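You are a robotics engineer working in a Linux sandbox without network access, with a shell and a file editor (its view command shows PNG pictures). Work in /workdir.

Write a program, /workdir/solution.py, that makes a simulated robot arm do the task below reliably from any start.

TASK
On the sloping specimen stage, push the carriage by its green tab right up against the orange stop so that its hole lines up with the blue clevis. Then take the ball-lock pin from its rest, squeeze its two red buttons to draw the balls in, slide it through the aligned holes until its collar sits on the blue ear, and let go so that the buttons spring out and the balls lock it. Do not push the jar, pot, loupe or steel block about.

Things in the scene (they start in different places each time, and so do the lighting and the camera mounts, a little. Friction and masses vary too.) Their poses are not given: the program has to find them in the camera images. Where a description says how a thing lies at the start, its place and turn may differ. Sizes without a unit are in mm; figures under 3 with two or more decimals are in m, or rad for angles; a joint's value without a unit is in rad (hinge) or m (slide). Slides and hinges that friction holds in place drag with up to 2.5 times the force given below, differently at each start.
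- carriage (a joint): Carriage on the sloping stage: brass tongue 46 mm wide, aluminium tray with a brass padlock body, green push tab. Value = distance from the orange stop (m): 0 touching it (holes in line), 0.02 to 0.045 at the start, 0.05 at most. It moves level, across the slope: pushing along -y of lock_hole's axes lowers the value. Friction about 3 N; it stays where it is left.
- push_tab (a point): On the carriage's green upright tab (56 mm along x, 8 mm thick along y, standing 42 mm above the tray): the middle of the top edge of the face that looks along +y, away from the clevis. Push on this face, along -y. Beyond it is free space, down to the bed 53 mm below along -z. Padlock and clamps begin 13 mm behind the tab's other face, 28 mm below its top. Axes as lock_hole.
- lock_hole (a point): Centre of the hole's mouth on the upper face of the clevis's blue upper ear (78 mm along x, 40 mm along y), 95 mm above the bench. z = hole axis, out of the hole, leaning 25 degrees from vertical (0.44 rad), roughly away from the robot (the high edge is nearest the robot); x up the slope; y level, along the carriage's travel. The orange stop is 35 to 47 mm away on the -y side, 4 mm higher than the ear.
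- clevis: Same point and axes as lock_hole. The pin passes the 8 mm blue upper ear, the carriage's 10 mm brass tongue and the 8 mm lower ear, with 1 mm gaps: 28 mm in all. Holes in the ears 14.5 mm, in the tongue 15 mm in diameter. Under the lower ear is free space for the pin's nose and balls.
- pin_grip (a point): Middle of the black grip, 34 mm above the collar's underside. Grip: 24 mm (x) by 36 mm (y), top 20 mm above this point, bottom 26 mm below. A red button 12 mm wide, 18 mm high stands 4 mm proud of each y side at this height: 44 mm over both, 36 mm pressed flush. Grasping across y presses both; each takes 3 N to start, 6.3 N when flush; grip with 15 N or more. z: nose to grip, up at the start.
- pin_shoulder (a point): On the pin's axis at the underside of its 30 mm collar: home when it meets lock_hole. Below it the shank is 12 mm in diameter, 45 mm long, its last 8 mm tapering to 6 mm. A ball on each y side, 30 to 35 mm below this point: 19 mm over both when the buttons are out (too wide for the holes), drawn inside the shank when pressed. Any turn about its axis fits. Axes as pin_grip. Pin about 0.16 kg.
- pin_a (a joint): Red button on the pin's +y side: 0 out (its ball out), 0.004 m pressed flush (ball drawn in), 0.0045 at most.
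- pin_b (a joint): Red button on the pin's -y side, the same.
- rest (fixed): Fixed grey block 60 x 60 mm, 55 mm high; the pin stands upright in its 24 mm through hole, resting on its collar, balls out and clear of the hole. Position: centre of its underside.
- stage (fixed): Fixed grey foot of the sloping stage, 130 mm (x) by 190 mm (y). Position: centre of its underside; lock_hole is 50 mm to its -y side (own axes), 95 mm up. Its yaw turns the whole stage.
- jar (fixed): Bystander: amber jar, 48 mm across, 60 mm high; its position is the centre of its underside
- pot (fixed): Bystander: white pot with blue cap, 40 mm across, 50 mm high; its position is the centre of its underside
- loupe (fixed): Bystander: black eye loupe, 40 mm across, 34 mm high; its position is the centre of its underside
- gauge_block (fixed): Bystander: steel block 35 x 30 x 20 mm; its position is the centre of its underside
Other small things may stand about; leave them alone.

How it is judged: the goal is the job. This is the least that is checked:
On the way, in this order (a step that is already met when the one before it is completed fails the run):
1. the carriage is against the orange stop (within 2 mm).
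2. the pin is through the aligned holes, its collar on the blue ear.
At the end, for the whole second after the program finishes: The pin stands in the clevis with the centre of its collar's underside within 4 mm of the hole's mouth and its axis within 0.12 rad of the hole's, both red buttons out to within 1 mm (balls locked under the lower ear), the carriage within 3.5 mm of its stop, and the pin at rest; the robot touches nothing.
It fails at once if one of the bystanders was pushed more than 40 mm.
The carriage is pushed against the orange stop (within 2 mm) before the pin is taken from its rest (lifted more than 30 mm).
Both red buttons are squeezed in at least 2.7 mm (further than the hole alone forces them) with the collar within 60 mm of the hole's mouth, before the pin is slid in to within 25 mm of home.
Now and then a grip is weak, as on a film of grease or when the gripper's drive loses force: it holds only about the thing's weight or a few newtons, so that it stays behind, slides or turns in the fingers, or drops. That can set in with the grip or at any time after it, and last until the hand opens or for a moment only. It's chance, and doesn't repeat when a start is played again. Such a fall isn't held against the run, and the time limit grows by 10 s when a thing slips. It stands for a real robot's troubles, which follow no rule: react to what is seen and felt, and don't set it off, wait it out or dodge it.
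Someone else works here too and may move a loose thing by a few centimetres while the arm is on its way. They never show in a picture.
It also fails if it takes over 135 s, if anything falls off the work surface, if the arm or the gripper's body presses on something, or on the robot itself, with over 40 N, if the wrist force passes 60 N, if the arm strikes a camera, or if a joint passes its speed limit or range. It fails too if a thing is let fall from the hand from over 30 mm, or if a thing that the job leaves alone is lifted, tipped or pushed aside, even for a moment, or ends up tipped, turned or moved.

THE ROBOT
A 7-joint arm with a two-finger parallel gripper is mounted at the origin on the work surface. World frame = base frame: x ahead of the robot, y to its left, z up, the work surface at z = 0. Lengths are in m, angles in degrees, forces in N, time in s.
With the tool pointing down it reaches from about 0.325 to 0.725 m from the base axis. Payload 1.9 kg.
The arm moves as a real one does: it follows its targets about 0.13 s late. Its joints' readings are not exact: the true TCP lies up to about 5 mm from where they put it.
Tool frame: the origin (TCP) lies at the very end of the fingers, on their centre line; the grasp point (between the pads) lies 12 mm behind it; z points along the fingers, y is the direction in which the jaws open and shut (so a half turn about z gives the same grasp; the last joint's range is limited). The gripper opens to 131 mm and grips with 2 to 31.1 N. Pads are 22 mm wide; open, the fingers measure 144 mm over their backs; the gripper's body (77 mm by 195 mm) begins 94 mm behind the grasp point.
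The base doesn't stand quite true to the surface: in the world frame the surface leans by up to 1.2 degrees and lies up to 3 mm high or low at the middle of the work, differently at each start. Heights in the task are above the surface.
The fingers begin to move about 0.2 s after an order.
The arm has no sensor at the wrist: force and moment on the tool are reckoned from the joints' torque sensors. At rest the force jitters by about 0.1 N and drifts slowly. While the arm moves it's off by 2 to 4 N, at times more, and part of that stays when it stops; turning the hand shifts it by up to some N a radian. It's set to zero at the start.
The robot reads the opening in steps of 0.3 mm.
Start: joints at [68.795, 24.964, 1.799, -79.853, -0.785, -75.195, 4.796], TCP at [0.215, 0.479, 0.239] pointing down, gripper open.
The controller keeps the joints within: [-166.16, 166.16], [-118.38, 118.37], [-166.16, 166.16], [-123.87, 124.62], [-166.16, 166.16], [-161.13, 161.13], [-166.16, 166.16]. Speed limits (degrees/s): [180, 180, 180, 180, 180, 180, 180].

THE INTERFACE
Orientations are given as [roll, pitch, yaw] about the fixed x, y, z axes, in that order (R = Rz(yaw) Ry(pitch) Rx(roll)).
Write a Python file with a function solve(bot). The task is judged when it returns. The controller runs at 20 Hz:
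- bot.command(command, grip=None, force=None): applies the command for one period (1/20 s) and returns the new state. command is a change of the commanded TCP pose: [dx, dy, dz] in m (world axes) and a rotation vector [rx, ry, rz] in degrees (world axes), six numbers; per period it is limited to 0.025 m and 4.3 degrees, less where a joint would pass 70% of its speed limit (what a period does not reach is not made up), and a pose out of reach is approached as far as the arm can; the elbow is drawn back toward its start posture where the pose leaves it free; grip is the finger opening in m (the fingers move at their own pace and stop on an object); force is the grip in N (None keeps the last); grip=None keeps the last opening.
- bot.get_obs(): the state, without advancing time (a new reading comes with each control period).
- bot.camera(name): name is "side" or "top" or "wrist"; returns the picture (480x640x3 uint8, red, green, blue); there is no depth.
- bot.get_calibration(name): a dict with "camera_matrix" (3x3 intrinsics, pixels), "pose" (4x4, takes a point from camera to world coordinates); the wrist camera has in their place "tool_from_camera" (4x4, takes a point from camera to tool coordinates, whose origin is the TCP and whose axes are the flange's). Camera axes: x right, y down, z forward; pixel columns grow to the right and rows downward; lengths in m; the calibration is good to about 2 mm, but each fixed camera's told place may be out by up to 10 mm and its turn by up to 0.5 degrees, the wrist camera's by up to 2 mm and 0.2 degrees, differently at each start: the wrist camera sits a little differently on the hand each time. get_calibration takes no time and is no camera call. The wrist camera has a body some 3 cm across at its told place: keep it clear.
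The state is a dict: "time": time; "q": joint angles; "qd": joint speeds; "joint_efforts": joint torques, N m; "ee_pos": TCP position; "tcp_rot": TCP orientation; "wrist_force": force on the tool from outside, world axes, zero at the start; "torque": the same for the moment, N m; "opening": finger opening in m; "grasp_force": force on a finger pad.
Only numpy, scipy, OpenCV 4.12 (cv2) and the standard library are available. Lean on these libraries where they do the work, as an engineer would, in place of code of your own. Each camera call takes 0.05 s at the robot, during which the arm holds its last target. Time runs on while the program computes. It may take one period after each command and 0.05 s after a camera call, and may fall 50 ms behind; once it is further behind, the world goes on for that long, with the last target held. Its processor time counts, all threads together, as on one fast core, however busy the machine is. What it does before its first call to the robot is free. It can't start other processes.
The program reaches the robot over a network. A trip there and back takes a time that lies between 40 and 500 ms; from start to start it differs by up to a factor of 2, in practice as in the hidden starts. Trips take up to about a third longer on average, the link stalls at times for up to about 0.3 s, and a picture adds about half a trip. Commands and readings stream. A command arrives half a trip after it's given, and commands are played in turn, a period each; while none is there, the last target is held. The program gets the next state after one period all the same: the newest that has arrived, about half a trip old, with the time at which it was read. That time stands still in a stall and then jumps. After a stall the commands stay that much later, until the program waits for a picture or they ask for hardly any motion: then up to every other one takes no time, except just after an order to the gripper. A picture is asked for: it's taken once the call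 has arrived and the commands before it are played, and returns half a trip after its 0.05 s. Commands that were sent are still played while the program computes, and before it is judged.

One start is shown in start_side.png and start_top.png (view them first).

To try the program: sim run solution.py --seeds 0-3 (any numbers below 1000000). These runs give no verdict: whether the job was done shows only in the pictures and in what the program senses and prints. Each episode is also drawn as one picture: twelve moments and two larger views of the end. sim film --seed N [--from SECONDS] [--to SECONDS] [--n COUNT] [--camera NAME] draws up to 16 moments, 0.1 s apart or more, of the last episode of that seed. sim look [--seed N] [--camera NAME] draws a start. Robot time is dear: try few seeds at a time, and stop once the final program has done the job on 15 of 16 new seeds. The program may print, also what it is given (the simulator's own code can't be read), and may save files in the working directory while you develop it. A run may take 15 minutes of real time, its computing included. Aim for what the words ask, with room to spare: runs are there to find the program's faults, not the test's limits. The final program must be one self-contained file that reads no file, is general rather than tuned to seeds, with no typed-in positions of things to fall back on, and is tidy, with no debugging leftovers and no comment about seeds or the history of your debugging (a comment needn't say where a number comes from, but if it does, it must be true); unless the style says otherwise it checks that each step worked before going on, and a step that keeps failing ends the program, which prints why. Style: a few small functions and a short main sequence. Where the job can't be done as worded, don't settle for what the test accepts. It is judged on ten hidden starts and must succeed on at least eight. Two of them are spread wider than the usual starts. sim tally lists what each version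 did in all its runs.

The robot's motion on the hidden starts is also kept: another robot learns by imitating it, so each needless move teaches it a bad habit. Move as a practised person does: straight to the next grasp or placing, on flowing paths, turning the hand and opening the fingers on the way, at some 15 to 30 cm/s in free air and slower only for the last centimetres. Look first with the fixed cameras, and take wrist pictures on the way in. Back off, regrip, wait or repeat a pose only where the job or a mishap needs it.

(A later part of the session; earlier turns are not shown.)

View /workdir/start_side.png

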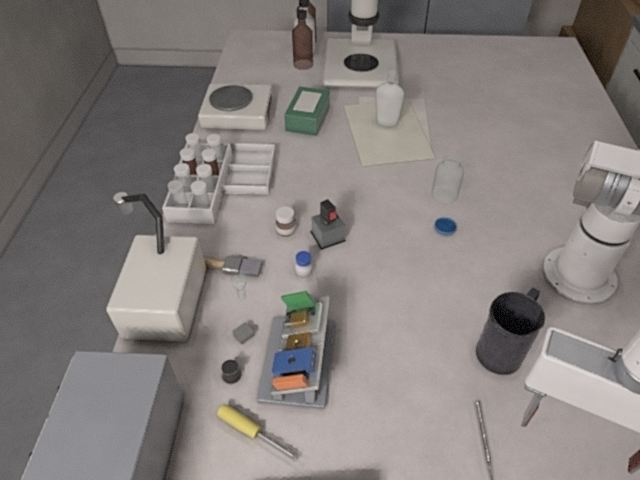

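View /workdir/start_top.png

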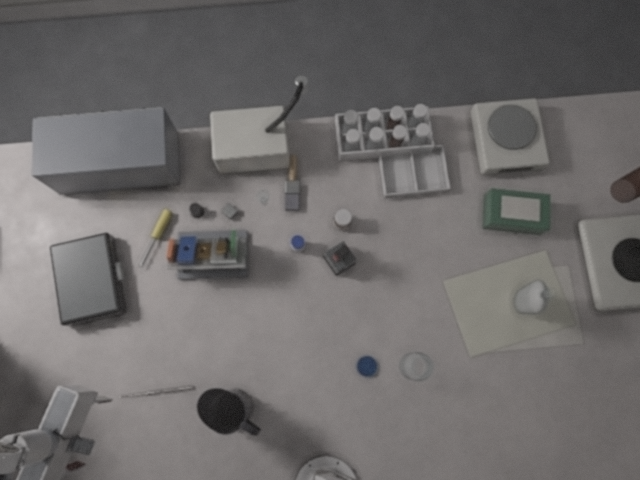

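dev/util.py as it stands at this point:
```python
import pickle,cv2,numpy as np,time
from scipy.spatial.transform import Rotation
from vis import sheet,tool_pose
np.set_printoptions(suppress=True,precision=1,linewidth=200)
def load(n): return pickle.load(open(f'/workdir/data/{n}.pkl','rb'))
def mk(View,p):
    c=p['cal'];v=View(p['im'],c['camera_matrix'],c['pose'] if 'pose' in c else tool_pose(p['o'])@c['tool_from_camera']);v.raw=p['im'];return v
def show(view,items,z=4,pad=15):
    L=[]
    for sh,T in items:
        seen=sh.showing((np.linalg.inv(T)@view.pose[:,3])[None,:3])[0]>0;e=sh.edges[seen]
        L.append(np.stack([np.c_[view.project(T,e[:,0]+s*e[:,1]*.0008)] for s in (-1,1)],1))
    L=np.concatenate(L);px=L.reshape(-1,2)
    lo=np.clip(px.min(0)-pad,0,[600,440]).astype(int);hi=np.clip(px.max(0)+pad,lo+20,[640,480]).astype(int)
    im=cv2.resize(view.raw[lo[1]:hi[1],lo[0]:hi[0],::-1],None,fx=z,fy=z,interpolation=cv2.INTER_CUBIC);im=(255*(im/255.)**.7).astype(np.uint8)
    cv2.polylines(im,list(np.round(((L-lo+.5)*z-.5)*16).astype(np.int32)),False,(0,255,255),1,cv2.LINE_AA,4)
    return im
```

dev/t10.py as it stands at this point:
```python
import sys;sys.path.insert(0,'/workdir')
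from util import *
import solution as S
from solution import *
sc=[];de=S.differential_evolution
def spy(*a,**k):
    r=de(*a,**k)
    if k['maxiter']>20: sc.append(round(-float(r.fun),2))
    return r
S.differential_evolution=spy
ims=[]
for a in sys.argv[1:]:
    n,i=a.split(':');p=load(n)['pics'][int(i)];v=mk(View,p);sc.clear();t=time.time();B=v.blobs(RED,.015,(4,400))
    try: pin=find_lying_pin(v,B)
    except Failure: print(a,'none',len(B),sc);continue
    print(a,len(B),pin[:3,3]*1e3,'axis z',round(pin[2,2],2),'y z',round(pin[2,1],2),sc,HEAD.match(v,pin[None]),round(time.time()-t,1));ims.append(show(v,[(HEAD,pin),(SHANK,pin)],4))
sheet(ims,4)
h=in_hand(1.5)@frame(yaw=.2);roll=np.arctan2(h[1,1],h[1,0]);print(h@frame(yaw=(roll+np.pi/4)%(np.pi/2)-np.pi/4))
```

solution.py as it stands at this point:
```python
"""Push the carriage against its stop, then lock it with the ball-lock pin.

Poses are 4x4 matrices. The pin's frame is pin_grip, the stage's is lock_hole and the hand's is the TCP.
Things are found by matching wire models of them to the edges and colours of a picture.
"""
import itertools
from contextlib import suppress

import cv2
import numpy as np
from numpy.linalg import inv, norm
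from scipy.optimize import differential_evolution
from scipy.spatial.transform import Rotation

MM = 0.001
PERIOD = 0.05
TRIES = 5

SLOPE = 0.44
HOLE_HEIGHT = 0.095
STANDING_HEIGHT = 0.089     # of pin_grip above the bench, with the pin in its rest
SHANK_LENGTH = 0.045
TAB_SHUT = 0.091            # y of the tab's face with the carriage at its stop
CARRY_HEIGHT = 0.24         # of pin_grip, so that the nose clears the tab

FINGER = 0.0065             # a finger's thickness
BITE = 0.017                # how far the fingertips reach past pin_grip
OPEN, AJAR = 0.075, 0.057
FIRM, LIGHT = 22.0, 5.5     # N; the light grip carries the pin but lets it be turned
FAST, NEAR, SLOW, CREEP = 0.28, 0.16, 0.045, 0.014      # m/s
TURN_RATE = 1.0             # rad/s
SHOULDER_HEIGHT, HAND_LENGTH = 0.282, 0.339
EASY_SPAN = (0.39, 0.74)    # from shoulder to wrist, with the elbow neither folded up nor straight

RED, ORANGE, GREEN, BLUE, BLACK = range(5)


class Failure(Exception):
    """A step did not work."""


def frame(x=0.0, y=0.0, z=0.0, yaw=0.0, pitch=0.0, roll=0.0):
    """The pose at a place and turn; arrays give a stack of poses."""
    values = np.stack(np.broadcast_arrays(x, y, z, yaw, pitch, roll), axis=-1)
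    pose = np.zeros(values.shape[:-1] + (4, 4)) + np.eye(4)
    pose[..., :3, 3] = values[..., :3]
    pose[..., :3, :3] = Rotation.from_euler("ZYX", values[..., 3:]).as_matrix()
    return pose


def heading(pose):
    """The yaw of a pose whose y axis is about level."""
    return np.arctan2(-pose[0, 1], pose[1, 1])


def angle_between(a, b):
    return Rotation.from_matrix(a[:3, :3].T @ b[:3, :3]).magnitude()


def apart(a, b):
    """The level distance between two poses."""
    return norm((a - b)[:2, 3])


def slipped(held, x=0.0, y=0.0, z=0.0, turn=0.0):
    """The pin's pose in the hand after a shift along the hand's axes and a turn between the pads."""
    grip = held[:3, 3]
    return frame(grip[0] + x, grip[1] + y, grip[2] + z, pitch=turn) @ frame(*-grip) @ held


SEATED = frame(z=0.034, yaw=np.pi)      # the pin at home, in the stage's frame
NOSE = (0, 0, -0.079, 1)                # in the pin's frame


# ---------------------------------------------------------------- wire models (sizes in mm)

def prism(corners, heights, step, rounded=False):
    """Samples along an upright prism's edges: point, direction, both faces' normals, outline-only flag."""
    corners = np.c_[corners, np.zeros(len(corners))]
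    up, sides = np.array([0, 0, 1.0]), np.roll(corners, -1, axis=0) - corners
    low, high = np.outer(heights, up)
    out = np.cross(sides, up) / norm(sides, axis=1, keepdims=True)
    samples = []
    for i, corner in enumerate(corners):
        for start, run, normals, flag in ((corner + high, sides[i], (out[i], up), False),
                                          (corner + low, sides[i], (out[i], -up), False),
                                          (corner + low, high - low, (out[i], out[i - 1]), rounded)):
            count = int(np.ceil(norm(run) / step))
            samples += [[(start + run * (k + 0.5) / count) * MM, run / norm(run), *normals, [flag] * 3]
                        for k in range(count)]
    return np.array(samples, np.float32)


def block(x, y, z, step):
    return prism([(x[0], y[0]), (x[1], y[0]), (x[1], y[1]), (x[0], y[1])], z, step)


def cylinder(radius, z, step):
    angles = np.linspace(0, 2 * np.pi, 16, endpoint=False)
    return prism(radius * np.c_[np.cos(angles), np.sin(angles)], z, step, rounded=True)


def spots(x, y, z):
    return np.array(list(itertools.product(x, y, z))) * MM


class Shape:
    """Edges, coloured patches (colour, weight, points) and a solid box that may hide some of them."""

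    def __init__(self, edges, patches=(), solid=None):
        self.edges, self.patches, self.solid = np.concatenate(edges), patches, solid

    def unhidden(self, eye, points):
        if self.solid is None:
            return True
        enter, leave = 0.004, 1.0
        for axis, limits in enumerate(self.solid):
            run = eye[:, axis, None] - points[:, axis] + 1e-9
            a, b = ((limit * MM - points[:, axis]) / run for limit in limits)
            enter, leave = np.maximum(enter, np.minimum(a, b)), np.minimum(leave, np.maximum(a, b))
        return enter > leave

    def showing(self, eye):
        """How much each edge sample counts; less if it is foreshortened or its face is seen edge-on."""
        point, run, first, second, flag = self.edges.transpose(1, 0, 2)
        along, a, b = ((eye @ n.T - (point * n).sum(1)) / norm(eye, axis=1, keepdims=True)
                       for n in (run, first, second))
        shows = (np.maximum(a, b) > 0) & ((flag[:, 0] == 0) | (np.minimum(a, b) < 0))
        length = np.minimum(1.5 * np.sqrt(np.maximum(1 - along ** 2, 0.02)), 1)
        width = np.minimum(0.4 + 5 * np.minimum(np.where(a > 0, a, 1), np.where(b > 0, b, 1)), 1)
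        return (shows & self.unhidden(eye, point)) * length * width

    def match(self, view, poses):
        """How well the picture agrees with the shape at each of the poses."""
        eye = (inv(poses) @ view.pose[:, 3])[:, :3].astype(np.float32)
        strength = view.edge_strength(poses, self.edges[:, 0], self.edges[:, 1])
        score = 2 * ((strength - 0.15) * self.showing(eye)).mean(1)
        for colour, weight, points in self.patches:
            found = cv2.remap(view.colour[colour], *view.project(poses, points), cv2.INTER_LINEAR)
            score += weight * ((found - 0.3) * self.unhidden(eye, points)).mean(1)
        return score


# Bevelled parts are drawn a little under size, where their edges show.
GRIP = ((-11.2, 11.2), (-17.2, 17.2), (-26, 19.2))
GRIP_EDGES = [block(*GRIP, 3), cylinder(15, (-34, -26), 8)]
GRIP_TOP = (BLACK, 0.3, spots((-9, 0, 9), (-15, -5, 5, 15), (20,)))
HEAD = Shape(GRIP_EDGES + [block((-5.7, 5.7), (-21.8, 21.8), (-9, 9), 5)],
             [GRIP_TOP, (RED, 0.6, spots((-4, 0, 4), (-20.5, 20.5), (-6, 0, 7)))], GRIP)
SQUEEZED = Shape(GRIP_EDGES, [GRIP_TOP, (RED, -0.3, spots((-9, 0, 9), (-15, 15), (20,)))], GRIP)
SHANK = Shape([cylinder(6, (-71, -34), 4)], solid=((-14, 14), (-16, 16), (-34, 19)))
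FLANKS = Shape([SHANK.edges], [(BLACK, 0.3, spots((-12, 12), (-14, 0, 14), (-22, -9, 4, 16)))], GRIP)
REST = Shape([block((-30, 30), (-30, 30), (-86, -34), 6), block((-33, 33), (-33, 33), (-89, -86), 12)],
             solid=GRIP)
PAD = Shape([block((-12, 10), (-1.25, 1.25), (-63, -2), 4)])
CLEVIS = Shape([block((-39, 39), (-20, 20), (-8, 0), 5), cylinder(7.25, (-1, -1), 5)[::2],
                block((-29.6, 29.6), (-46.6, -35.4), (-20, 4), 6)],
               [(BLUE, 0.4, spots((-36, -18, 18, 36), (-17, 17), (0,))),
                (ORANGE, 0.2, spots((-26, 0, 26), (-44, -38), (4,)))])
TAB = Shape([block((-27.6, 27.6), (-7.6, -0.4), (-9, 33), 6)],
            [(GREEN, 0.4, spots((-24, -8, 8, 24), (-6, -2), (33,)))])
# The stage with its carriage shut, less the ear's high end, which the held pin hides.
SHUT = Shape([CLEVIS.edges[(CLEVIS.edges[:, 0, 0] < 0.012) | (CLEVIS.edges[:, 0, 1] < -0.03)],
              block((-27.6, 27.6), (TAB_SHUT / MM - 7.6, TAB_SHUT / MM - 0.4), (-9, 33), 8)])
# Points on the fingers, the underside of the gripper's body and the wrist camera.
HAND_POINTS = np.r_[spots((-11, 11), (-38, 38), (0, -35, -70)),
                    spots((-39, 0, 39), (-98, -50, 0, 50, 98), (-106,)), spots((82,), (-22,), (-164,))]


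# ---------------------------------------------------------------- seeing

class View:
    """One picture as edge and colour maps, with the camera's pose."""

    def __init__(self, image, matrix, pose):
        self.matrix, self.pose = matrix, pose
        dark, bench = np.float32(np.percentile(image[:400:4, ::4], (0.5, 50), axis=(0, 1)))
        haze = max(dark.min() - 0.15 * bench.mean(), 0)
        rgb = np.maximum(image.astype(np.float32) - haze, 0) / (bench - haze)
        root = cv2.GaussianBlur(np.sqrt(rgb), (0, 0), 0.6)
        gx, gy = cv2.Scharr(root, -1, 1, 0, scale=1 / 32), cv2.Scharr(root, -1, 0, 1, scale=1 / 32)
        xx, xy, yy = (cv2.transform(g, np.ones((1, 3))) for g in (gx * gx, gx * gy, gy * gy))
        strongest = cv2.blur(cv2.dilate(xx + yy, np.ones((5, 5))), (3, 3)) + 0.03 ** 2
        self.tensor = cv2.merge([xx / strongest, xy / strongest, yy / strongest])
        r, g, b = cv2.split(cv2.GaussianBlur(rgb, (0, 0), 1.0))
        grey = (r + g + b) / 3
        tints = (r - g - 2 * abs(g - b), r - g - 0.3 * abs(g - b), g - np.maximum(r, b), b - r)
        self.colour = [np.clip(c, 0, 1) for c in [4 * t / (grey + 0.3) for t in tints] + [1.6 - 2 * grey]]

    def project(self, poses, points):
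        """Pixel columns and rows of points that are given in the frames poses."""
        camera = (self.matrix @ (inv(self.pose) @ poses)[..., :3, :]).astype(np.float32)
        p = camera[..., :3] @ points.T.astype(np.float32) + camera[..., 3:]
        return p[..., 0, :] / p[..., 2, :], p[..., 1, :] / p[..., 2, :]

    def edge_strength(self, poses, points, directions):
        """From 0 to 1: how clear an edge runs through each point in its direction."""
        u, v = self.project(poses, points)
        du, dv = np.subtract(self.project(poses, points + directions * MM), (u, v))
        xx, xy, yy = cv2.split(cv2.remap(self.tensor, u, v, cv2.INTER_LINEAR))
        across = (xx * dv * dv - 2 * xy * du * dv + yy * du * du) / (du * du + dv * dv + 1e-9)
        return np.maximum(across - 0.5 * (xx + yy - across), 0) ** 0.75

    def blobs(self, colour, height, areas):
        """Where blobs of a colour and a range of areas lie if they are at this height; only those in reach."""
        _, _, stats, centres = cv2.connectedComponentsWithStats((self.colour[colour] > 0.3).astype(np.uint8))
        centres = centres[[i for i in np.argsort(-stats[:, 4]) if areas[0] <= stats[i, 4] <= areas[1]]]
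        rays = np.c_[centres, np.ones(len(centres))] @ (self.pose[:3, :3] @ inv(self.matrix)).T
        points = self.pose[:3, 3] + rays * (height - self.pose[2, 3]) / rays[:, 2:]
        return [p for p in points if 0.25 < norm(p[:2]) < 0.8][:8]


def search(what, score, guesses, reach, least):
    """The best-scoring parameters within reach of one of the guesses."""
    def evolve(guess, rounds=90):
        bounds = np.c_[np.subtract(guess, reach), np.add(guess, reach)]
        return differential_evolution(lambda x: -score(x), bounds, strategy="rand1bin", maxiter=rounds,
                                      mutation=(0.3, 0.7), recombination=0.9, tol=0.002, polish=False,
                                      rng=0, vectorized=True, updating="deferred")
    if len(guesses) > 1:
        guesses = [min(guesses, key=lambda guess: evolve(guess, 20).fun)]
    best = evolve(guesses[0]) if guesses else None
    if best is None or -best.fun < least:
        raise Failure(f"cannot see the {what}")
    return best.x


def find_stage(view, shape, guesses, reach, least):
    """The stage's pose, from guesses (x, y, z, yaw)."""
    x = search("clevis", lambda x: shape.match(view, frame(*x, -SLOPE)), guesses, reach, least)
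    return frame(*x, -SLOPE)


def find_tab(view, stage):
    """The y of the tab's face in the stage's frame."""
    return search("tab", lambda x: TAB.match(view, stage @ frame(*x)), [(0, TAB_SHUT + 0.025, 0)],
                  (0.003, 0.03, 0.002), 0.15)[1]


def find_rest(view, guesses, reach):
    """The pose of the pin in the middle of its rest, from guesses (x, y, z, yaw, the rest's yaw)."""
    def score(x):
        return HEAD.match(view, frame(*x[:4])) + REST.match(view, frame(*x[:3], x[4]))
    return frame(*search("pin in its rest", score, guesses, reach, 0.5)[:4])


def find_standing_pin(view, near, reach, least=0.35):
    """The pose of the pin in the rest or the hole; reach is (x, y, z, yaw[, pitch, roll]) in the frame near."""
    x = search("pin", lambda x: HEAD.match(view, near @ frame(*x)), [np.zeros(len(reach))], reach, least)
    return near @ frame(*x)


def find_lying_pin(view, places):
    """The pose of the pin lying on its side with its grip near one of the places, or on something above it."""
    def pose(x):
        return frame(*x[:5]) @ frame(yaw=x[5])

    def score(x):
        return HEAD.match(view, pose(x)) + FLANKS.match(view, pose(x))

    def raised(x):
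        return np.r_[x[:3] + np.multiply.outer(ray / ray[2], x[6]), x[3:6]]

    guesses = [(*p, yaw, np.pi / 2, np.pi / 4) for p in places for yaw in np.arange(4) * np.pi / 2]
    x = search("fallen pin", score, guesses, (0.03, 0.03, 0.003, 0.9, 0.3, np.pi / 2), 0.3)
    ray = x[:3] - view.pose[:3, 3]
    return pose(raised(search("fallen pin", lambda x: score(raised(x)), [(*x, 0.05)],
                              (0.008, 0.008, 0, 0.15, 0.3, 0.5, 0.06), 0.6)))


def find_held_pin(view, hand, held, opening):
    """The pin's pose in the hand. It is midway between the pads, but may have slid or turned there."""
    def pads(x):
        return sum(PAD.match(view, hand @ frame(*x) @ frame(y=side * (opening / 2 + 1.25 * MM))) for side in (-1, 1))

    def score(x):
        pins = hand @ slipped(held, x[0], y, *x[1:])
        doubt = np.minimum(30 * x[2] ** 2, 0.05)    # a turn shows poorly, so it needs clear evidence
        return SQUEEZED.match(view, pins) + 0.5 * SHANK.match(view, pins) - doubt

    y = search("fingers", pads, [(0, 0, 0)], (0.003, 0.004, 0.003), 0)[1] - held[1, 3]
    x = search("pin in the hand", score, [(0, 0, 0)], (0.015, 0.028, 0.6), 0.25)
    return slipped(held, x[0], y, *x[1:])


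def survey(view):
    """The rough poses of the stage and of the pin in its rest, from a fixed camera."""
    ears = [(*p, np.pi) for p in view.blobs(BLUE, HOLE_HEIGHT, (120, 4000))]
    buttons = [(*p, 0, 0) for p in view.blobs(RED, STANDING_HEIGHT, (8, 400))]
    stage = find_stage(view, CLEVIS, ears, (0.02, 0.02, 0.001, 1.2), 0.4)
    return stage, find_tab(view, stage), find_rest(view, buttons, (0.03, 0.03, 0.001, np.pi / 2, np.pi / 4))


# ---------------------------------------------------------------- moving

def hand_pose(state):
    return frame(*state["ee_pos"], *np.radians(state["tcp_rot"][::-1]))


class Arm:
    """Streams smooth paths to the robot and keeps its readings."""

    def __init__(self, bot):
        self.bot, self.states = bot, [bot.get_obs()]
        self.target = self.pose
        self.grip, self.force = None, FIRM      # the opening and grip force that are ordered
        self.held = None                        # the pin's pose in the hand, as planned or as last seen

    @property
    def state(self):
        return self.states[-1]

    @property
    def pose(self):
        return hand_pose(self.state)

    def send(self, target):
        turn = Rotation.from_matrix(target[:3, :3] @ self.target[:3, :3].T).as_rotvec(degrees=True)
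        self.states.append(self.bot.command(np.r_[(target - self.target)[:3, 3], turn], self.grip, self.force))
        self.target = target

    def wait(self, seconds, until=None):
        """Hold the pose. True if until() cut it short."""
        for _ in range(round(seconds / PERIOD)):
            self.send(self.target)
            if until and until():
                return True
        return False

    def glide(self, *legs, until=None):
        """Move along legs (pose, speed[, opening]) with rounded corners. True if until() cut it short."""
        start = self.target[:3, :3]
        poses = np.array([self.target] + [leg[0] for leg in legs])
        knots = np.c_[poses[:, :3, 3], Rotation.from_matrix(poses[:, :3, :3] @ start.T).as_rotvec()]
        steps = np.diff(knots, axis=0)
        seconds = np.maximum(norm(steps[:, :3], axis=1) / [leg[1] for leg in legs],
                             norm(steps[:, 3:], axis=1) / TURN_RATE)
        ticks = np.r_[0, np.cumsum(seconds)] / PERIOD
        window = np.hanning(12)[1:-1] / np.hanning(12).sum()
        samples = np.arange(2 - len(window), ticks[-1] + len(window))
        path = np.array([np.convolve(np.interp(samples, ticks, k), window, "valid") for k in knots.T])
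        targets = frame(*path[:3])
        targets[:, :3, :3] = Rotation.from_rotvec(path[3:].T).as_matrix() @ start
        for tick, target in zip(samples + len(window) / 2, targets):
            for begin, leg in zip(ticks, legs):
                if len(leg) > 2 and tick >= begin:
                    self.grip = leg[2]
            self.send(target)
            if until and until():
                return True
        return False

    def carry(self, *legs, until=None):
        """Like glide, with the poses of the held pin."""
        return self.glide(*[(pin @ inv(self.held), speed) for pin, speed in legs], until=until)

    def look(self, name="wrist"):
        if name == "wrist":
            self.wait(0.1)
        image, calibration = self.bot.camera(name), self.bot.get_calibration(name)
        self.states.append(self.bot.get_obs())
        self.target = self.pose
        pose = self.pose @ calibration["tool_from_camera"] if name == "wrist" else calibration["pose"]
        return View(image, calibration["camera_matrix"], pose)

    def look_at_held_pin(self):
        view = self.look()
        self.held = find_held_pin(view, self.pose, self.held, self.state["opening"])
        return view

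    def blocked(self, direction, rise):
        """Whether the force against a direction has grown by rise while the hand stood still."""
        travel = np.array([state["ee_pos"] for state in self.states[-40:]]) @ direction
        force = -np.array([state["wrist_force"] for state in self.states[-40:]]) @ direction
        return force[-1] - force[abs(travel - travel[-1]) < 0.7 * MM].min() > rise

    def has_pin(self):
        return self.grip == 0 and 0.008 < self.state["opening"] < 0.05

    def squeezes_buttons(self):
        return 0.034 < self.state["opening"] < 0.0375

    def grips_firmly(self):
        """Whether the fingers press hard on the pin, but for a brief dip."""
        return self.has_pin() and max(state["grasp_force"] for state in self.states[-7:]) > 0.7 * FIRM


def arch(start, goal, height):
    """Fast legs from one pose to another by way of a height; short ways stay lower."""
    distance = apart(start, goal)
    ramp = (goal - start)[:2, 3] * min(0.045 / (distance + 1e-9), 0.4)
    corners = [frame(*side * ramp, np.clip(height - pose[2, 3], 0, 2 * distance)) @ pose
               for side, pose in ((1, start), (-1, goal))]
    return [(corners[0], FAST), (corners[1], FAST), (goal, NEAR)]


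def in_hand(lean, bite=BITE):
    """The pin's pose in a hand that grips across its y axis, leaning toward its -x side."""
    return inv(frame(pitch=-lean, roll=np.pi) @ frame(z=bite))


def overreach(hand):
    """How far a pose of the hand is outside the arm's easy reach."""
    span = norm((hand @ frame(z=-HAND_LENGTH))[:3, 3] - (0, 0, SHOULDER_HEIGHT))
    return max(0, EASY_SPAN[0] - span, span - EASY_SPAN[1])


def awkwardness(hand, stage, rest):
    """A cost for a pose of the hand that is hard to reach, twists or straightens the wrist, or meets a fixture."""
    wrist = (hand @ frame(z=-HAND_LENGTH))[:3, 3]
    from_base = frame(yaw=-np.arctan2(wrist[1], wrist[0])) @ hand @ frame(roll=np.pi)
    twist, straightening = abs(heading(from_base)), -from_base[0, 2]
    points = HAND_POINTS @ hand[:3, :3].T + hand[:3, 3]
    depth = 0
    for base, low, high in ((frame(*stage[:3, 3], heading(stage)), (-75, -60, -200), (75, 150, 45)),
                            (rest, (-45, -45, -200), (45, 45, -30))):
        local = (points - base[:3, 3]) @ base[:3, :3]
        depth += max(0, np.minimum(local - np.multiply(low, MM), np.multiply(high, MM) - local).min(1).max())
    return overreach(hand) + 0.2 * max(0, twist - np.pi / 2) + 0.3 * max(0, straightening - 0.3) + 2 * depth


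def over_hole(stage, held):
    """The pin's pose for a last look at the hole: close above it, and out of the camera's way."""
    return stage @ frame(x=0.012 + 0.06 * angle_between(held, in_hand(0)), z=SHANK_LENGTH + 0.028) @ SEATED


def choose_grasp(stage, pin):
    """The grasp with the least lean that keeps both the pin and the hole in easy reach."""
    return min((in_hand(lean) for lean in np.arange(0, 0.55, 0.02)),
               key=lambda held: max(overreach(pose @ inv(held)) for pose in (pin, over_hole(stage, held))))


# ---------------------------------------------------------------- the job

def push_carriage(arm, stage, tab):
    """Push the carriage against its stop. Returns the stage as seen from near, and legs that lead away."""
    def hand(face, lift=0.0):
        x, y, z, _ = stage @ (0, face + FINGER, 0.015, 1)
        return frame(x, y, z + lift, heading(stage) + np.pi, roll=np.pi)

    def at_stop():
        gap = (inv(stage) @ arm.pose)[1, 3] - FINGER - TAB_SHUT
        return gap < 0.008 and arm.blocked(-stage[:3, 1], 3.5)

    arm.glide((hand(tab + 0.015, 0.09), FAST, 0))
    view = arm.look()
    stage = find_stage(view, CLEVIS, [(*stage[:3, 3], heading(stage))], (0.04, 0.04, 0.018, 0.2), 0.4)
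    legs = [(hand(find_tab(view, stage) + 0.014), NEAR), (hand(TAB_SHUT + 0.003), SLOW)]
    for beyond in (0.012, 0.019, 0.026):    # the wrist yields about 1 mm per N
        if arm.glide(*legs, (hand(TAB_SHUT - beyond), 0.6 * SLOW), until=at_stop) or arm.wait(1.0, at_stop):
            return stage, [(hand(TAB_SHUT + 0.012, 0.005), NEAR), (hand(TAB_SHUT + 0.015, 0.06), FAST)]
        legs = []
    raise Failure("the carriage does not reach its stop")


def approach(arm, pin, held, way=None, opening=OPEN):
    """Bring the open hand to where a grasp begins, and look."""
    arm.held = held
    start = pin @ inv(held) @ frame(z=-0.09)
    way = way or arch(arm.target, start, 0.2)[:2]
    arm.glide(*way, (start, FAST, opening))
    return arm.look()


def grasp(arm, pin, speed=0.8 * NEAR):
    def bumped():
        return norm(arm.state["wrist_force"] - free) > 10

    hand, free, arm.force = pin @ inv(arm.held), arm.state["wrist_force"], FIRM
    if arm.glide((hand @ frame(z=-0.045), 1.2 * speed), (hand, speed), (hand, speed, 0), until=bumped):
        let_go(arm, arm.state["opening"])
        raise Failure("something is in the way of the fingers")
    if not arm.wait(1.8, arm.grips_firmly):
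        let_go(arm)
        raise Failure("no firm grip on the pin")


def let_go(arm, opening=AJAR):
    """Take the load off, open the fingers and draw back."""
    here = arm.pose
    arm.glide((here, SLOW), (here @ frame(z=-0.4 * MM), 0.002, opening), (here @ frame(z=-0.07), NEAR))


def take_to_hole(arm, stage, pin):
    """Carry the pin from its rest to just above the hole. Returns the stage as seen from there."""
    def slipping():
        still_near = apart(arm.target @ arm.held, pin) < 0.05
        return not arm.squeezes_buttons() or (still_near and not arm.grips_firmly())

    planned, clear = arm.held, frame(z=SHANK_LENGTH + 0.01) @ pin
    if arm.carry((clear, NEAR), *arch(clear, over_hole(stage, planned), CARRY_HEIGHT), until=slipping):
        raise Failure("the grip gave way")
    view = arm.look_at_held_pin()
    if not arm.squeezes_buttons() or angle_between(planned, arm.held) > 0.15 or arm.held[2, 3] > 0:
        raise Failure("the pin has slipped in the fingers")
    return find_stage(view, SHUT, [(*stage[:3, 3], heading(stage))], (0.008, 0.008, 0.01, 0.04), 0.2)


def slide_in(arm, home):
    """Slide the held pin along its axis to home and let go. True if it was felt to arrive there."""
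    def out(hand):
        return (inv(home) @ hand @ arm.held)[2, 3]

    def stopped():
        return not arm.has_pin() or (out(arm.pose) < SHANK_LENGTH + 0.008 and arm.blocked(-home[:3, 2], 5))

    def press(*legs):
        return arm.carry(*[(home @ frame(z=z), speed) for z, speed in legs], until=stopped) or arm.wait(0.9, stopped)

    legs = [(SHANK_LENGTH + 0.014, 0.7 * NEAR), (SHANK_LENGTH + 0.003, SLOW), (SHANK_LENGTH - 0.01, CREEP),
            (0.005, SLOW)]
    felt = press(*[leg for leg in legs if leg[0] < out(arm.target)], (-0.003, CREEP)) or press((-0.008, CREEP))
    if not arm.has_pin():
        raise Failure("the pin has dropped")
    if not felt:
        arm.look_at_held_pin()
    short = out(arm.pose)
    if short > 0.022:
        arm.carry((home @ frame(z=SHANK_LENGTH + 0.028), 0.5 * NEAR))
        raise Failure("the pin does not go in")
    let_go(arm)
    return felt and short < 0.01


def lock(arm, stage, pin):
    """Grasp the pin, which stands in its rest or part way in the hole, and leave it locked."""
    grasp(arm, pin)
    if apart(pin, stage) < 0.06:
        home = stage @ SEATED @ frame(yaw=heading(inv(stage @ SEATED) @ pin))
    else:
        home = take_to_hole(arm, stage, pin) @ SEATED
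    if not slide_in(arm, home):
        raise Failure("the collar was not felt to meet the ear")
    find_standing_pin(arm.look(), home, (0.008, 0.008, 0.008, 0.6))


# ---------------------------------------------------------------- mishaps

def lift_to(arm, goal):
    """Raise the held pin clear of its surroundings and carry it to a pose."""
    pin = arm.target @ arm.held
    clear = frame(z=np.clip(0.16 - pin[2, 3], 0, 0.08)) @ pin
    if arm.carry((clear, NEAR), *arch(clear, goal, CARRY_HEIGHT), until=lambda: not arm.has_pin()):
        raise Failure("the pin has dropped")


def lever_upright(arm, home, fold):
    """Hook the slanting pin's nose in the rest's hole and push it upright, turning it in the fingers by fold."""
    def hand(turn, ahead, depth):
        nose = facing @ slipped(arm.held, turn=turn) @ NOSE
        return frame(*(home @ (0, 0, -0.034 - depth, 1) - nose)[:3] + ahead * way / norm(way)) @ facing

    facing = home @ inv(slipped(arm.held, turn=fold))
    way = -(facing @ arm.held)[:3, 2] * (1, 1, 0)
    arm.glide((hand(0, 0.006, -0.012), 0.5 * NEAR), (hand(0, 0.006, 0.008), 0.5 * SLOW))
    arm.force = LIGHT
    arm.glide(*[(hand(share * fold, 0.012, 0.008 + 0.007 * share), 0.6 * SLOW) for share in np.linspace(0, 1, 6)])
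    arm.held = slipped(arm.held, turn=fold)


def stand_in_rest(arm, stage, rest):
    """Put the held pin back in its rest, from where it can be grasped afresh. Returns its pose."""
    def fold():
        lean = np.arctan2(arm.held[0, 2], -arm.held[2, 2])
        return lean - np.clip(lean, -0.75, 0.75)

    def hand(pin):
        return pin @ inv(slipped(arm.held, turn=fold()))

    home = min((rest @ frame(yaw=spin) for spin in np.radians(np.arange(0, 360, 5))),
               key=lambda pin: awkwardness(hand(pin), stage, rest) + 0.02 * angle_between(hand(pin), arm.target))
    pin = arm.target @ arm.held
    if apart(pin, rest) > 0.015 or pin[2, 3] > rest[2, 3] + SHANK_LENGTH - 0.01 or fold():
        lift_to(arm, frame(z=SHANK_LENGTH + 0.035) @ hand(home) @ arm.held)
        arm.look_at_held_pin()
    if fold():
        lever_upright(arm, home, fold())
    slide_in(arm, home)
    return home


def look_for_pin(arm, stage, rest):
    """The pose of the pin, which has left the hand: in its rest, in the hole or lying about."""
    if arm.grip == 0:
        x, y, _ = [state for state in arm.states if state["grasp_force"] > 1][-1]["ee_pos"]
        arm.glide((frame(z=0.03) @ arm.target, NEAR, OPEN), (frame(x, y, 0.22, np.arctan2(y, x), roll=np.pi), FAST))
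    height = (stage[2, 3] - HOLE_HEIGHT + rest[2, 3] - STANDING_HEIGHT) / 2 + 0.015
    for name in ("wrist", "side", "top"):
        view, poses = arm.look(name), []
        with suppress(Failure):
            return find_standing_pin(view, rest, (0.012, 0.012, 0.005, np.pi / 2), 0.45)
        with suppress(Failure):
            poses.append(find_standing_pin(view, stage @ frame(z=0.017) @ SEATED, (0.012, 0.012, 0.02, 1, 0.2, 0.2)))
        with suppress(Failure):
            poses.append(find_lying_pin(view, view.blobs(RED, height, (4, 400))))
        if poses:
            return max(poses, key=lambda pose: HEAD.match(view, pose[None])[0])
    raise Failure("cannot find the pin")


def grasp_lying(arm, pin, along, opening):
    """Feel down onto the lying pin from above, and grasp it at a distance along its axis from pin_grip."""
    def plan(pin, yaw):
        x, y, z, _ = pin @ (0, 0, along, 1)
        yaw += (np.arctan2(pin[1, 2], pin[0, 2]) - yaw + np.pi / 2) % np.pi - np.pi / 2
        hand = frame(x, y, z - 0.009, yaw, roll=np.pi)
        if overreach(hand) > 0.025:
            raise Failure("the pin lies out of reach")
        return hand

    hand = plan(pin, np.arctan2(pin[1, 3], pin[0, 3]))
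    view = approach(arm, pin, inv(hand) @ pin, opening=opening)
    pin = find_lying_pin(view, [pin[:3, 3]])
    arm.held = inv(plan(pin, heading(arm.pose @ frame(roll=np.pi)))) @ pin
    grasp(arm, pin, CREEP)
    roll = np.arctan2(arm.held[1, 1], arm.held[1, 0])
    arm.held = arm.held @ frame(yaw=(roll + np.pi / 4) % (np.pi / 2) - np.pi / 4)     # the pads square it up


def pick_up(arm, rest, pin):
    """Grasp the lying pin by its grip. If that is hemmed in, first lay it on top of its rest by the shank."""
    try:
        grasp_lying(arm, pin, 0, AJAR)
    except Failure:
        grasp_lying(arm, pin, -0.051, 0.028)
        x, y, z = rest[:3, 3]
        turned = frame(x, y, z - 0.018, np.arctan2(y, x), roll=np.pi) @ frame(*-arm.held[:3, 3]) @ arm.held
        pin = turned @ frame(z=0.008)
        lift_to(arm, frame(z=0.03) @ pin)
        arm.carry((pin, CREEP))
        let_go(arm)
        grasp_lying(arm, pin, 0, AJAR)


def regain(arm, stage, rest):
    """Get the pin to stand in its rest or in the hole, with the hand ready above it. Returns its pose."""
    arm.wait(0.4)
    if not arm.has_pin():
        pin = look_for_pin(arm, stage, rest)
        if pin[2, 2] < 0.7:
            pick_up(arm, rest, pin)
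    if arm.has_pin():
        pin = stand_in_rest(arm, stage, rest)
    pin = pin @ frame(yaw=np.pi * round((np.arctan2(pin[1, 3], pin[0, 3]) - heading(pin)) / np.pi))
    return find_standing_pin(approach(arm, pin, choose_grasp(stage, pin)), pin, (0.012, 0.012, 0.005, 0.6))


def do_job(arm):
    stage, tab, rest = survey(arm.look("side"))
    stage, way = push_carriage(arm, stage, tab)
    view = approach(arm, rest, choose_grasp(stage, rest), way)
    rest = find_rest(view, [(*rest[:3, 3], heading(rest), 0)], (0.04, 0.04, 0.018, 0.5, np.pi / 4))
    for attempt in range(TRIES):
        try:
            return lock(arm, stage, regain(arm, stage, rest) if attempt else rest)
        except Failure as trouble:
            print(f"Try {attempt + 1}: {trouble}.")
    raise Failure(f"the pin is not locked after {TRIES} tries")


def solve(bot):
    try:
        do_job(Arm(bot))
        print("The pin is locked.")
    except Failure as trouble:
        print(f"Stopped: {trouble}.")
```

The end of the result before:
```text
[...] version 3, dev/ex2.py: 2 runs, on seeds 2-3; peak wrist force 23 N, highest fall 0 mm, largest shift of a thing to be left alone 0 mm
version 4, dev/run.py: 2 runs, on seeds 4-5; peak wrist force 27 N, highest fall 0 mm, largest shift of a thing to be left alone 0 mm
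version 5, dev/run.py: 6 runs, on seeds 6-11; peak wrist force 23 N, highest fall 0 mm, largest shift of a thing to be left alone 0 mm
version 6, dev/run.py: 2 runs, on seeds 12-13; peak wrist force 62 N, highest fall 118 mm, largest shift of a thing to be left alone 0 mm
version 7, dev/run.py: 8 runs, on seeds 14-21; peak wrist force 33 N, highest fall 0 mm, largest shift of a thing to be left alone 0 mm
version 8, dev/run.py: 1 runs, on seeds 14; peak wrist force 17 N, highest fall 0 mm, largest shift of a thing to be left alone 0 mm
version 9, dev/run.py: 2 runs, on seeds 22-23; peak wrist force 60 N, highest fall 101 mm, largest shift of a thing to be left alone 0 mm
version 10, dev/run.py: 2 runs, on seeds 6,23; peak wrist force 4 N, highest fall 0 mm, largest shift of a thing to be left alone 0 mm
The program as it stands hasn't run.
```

```bash
cd /workdir && sed -n 268,386p solution.py; cat dev/fault.py
```

```bash
cd /workdir/dev && python3 - <<'E'
from util import *
for n in range(0,23):
    try:
        d=load(f'r{n}');print(n,len(d['log']),[(p['name'][0],round(p['o']['time'])) for p in d['pics']])
    except Exception as e: print(n,e)
E
```

```text
                              (0.008, 0.008, 0, 0.15, 0.3, 0.5, 0.06), 0.6)))


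def find_held_pin(view, hand, held, opening):
    """The pin's pose in the hand. It is midway between the pads, but may have slid or turned there."""
    def pads(x):
        return sum(PAD.match(view, hand @ frame(*x) @ frame(y=side * (opening / 2 + 1.25 * MM))) for side in (-1, 1))

    def score(x):
        pins = hand @ slipped(held, x[0], y, *x[1:])
        doubt = np.minimum(30 * x[2] ** 2, 0.05)    # a turn shows poorly, so it needs clear evidence
        return SQUEEZED.match(view, pins) + 0.5 * SHANK.match(view, pins) - doubt

    y = search("fingers", pads, [(0, 0, 0)], (0.003, 0.004, 0.003), 0)[1] - held[1, 3]
    x = search("pin in the hand", score, [(0, 0, 0)], (0.015, 0.028, 0.6), 0.25)
    return slipped(held, x[0], y, *x[1:])


def survey(view):
    """The rough poses of the stage and of the pin in its rest, from a fixed camera."""
    ears = [(*p, np.pi) for p in view.blobs(BLUE, HOLE_HEIGHT, (120, 4000))]
    buttons = [(*p, 0, 0) for p in view.blobs(RED, STANDING_HEIGHT, (8, 400))]
    stage = find_stage(view, CLEVIS, ears, (0.02, 0.02, 0.001, 1.2), 0.4)
    return stage, find_tab(view, stage), find_rest(view, buttons, (0.03, 0.03, 0.001, np.pi / 2, np.pi / 4))


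# ---------------------------------------------------------------- moving

def hand_pose(state):
    return frame(*state["ee_pos"], *np.radians(state["tcp_rot"][::-1]))


class Arm:
    """Streams smooth paths to the robot and keeps its readings."""

    def __init__(self, bot):
        self.bot, self.states = bot, [bot.get_obs()]
        self.target = self.pose
        self.grip, self.force = None, FIRM      # the opening and grip force that are ordered
        self.held = None                        # the pin's pose in the hand, as planned or as last seen

    @property
    def state(self):
        return self.states[-1]

    @property
    def pose(self):
        return hand_pose(self.state)

    def send(self, target):
        turn = Rotation.from_matrix(target[:3, :3] @ self.target[:3, :3].T).as_rotvec(degrees=True)
        self.states.append(self.bot.command(np.r_[(target - self.target)[:3, 3], turn], self.grip, self.force))
        self.target = target

    def wait(self, seconds, until=None):
        """Hold the pose. True if until() cut it short."""
        for _ in range(round(seconds / PERIOD)):
            self.send(self.target)
            if until and until():
                return True
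        return False

    def glide(self, *legs, until=None):
        """Move along legs (pose, speed[, opening]) with rounded corners. True if until() cut it short."""
        start = self.target[:3, :3]
        poses = np.array([self.target] + [leg[0] for leg in legs])
        knots = np.c_[poses[:, :3, 3], Rotation.from_matrix(poses[:, :3, :3] @ start.T).as_rotvec()]
        steps = np.diff(knots, axis=0)
        seconds = np.maximum(norm(steps[:, :3], axis=1) / [leg[1] for leg in legs],
                             norm(steps[:, 3:], axis=1) / TURN_RATE)
        ticks = np.r_[0, np.cumsum(seconds)] / PERIOD
        window = np.hanning(12)[1:-1] / np.hanning(12).sum()
        samples = np.arange(2 - len(window), ticks[-1] + len(window))
        path = np.array([np.convolve(np.interp(samples, ticks, k), window, "valid") for k in knots.T])
        targets = frame(*path[:3])
        targets[:, :3, :3] = Rotation.from_rotvec(path[3:].T).as_matrix() @ start
        for tick, target in zip(samples + len(window) / 2, targets):
            for begin, leg in zip(ticks, legs):
                if len(leg) > 2 and tick >= begin:
                    self.grip = leg[2]
            self.send(target)
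            if until and until():
                return True
        return False

    def carry(self, *legs, until=None):
        """Like glide, with the poses of the held pin."""
        return self.glide(*[(pin @ inv(self.held), speed) for pin, speed in legs], until=until)

    def look(self, name="wrist"):
        if name == "wrist":
            self.wait(0.1)
        image, calibration = self.bot.camera(name), self.bot.get_calibration(name)
        self.states.append(self.bot.get_obs())
        self.target = self.pose
        pose = self.pose @ calibration["tool_from_camera"] if name == "wrist" else calibration["pose"]
        return View(image, calibration["camera_matrix"], pose)

    def look_at_held_pin(self):
        view = self.look()
        self.held = find_held_pin(view, self.pose, self.held, self.state["opening"])
        return view

    def blocked(self, direction, rise):
        """Whether the force against a direction has grown by rise while the hand stood still."""
        travel = np.array([state["ee_pos"] for state in self.states[-40:]]) @ direction
        force = -np.array([state["wrist_force"] for state in self.states[-40:]]) @ direction
        return force[-1] - force[abs(travel - travel[-1]) < 0.7 * MM].min() > rise

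    def has_pin(self):
        return self.grip == 0 and 0.008 < self.state["opening"] < 0.05

    def squeezes_buttons(self):
        return 0.034 < self.state["opening"] < 0.0375

    def grips_firmly(self):
        """Whether the fingers press hard on the pin, but for a brief dip."""
        return self.has_pin() and max(state["grasp_force"] for state in self.states[-7:]) > 0.7 * FIRM


# ---- development fault injection ----
_cmd=_Rec.command
def _faulty(s,c,grip=None,force=None):
    o=s.log[-1][2] if s.log else None
    if not hasattr(s,'t0') and o and o['grasp_force']>18 and .03<o['opening']<.04: s.t0=len(s.log)
    if hasattr(s,'t0') and not hasattr(s,'over'):
        k=len(s.log)-s.t0-FAULT[1]
        if k>=0:
            if FAULT[0]=='drop':
                if k<8: grip=.05
                else: s.over=1
            elif grip: s.over=1
            else: force=FAULT[2]
    return _cmd(s,c,grip,force)
_Rec.command=_faulty
```

```text
0 226 [('s', 0), ('w', 3), ('w', 13)]
1 384 [('s', 0), ('w', 5), ('w', 15), ('w', 18), ('w', 20), ('w', 22), ('w', 24), ('s', 24)]
2 356 [('s', 0), ('w', 3), ('w', 10), ('w', 16), ('w', 21)]
3 384 [('s', 0), ('w', 5), ('w', 12), ('w', 18), ('w', 23)]
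4 319 [('s', 0), ('w', 4), ('w', 10), ('w', 15), ('w', 20)]
5 279 [('s', 1), ('w', 6), ('w', 14), ('w', 18), ('s', 19), ('t', 20)]
6 333 [('s', 0), ('w', 5), ('w', 10), ('w', 16), ('w', 20)]
7 322 [('s', 1), ('w', 5), ('w', 10), ('w', 16), ('w', 21)]
8 323 [('s', 0), ('w', 3), ('w', 9), ('w', 15), ('w', 20)]
9 350 [('s', 1), ('w', 4), ('w', 11), ('w', 17), ('w', 22)]
10 489 [('s', 1), ('w', 5), ('w', 11), ('w', 18), ('w', 23), ('w', 31)]
11 663 [('s', 1), ('w', 5), ('w', 11), ('w', 16), ('w', 23), ('w', 29), ('w', 34), ('w', 41)]
12 345 [('s', 1), ('w', 4), ('w', 11), ('w', 16), ('w', 22)]
13 348 [('s', 0), ('w', 4), ('w', 10), ('w', 16), ('w', 22)]
14 369 [('s', 1), ('w', 6), ('w', 13), ('w', 18), ('w', 24)]
15 353 [('s', 0), ('w', 5), ('w', 11), ('w', 17), ('w', 22)]
16 363 [('s', 0), ('w', 5), ('w', 12), ('w', 17), ('w', 22)]
17 317 [('s', 0), ('w', 3), ('w', 9), ('w', 14), ('w', 19)]
18 345 [('s', 1), ('w', 5), ('w', 11), ('w', 16), ('w', 22)]
19 650 [('s', 1), ('w', 4), ('w', 10), ('w', 17), ('w', 22), ('w', 34), ('w', 40)]
20 890 [('s', 1), ('w', 5), ('w', 11), ('w', 18), ('w', 21), ('w', 22), ('s', 23), ('w', 27), ('w', 41), ('w', 49), ('w', 50), ('w', 54)]
21 194 [('s', 0), ('w', 5), ('w', 8), ('w', 11), ('w', 13), ('w', 15)]
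22 194 [('s', 1), ('w', 5), ('w', 9), ('w', 11), ('w', 14), ('w', 16)]
```

```bash
cd /workdir && python3 - <<'E'
s=open('solution.py').read()
a=s.index('def find_lying_pin');b=s.index('def find_held_pin')
s=s[:a]+'''def find_lying_pin(view, height):
    """The pose of the pin lying on its side at this height, or on something above it."""
    def pose(x):
        share = (x[2] - eye[2]) / (height - eye[2])     # a raised pin stays on its line of sight
        return frame(*(eye[i] + share * (x[i] - eye[i]) for i in (0, 1)), *x[2:5]) @ frame(yaw=x[5])

    def score(x):
        return HEAD.match(view, pose(x)) + FLANKS.match(view, pose(x)) - (x[4] - np.pi / 2) ** 2

    eye = view.pose[:3, 3]
    guesses = [(*p, yaw, np.pi / 2, np.pi / 4)
               for p in view.blobs(RED, height, (4, 1500)) for yaw in np.arange(4) * np.pi / 2]
    x = search("fallen pin", score, guesses, (0.03, 0.03, 0, 0.9, 0, np.pi / 2), 0.3)
    x[2] += 0.05
    return pose(search("fallen pin", score, [x], (0.008, 0.008, 0.05, 0.15, 0.4, 0.5), 0.6))


'''+s[b:]
s=s.replace('''    height = (stage[2, 3] - HOLE_HEIGHT + rest[2, 3] - STANDING_HEIGHT) / 2 + 0.015
''','')
s=s.replace("find_lying_pin(view, view.blobs(RED, height, (4, 400)))","find_lying_pin(view, rest[2, 3] - STANDING_HEIGHT + LYING_HEIGHT)")
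s=s.replace("def grasp_lying(arm, pin, along, opening):","def grasp_lying(arm, rest, pin, along, opening):")
s=s.replace("pin = find_lying_pin(view, [pin[:3, 3]])","pin = find_lying_pin(view, rest[2, 3] - STANDING_HEIGHT + LYING_HEIGHT)")
s=s.replace("grasp_lying(arm, pin,","grasp_lying(arm, rest, pin,")
s=s.replace("def find_lying_pin(view, height):\n    \"\"\"The pose of the pin lying on its side at this height, or on something above it.\"\"\"","def find_lying_pin(view, rest):\n    \"\"\"The pose of the pin lying on its side on the bench, or on something above it.\"\"\"")
s=s.replace("find_lying_pin(view, rest[2, 3] - STANDING_HEIGHT + LYING_HEIGHT)","find_lying_pin(view, rest)")
s=s.replace("    eye = view.pose[:3, 3]\n    guesses","    eye, height = view.pose[:3, 3], rest[2, 3] - STANDING_HEIGHT + LYING_HEIGHT\n    guesses")
s=s.replace("SHANK_LENGTH = 0.045","LYING_HEIGHT = 0.015        # and with the pin on its side\nSHANK_LENGTH = 0.045")
open('solution.py','w').write(s)
E
cd dev; sed -i 's/try: pin=find_lying_pin(v,B)/try: pin=find_lying_pin(v,frame(z=.089))/; /^h=in_hand/d' t10.py; python3 t10.py r5:3 r5:4 r5:5 r6:3 r19:4 r19:5 r20:4 r20:5 r20:6 r20:7 r20:9 r20:10 r20:11
```

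```text
r5:3 none 0 [0.48, 0.49]
r5:4 none 0 []
r5:5 none 0 []
r6:3 3 [ 423.9 -192.5   19.2] axis z -0.04 y z 0.97 [0.63, 0.66] [0.5] 1.3
r19:4 4 [649.4  97.7  17.3] axis z 0.02 y z 0.02 [0.99, 1.0] [0.9] 1.1
r19:5 0 [ 691.6 -166.9   26.7] axis z -0.03 y z -0.52 [0.61, 0.64] [0.5] 0.6
r20:4 none 0 [0.41, 0.42]
r20:5 none 0 [0.42, 0.43]
r20:6 3 [696.3  54.5  15.2] axis z -0.1 y z 0.18 [0.59, 0.62] [0.5] 0.8
r20:7 2 [705.1  48.   15.1] axis z -0.01 y z 0.05 [0.87, 0.87] [0.8] 0.9
r20:9 2 [736.4 185.3  15.1] axis z 0.09 y z -0.06 [0.84, 0.9] [0.7] 0.9
r20:10 2 [733.3 183.9  15.3] axis z 0.0 y z 0.05 [0.78, 0.78] [0.7] 0.9
r20:11 2 [731.4 184.3  15. ] axis z 0.03 y z -0.16 [0.86, 0.89] [0.7] 1.0
```

View /workdir/pics/m.png

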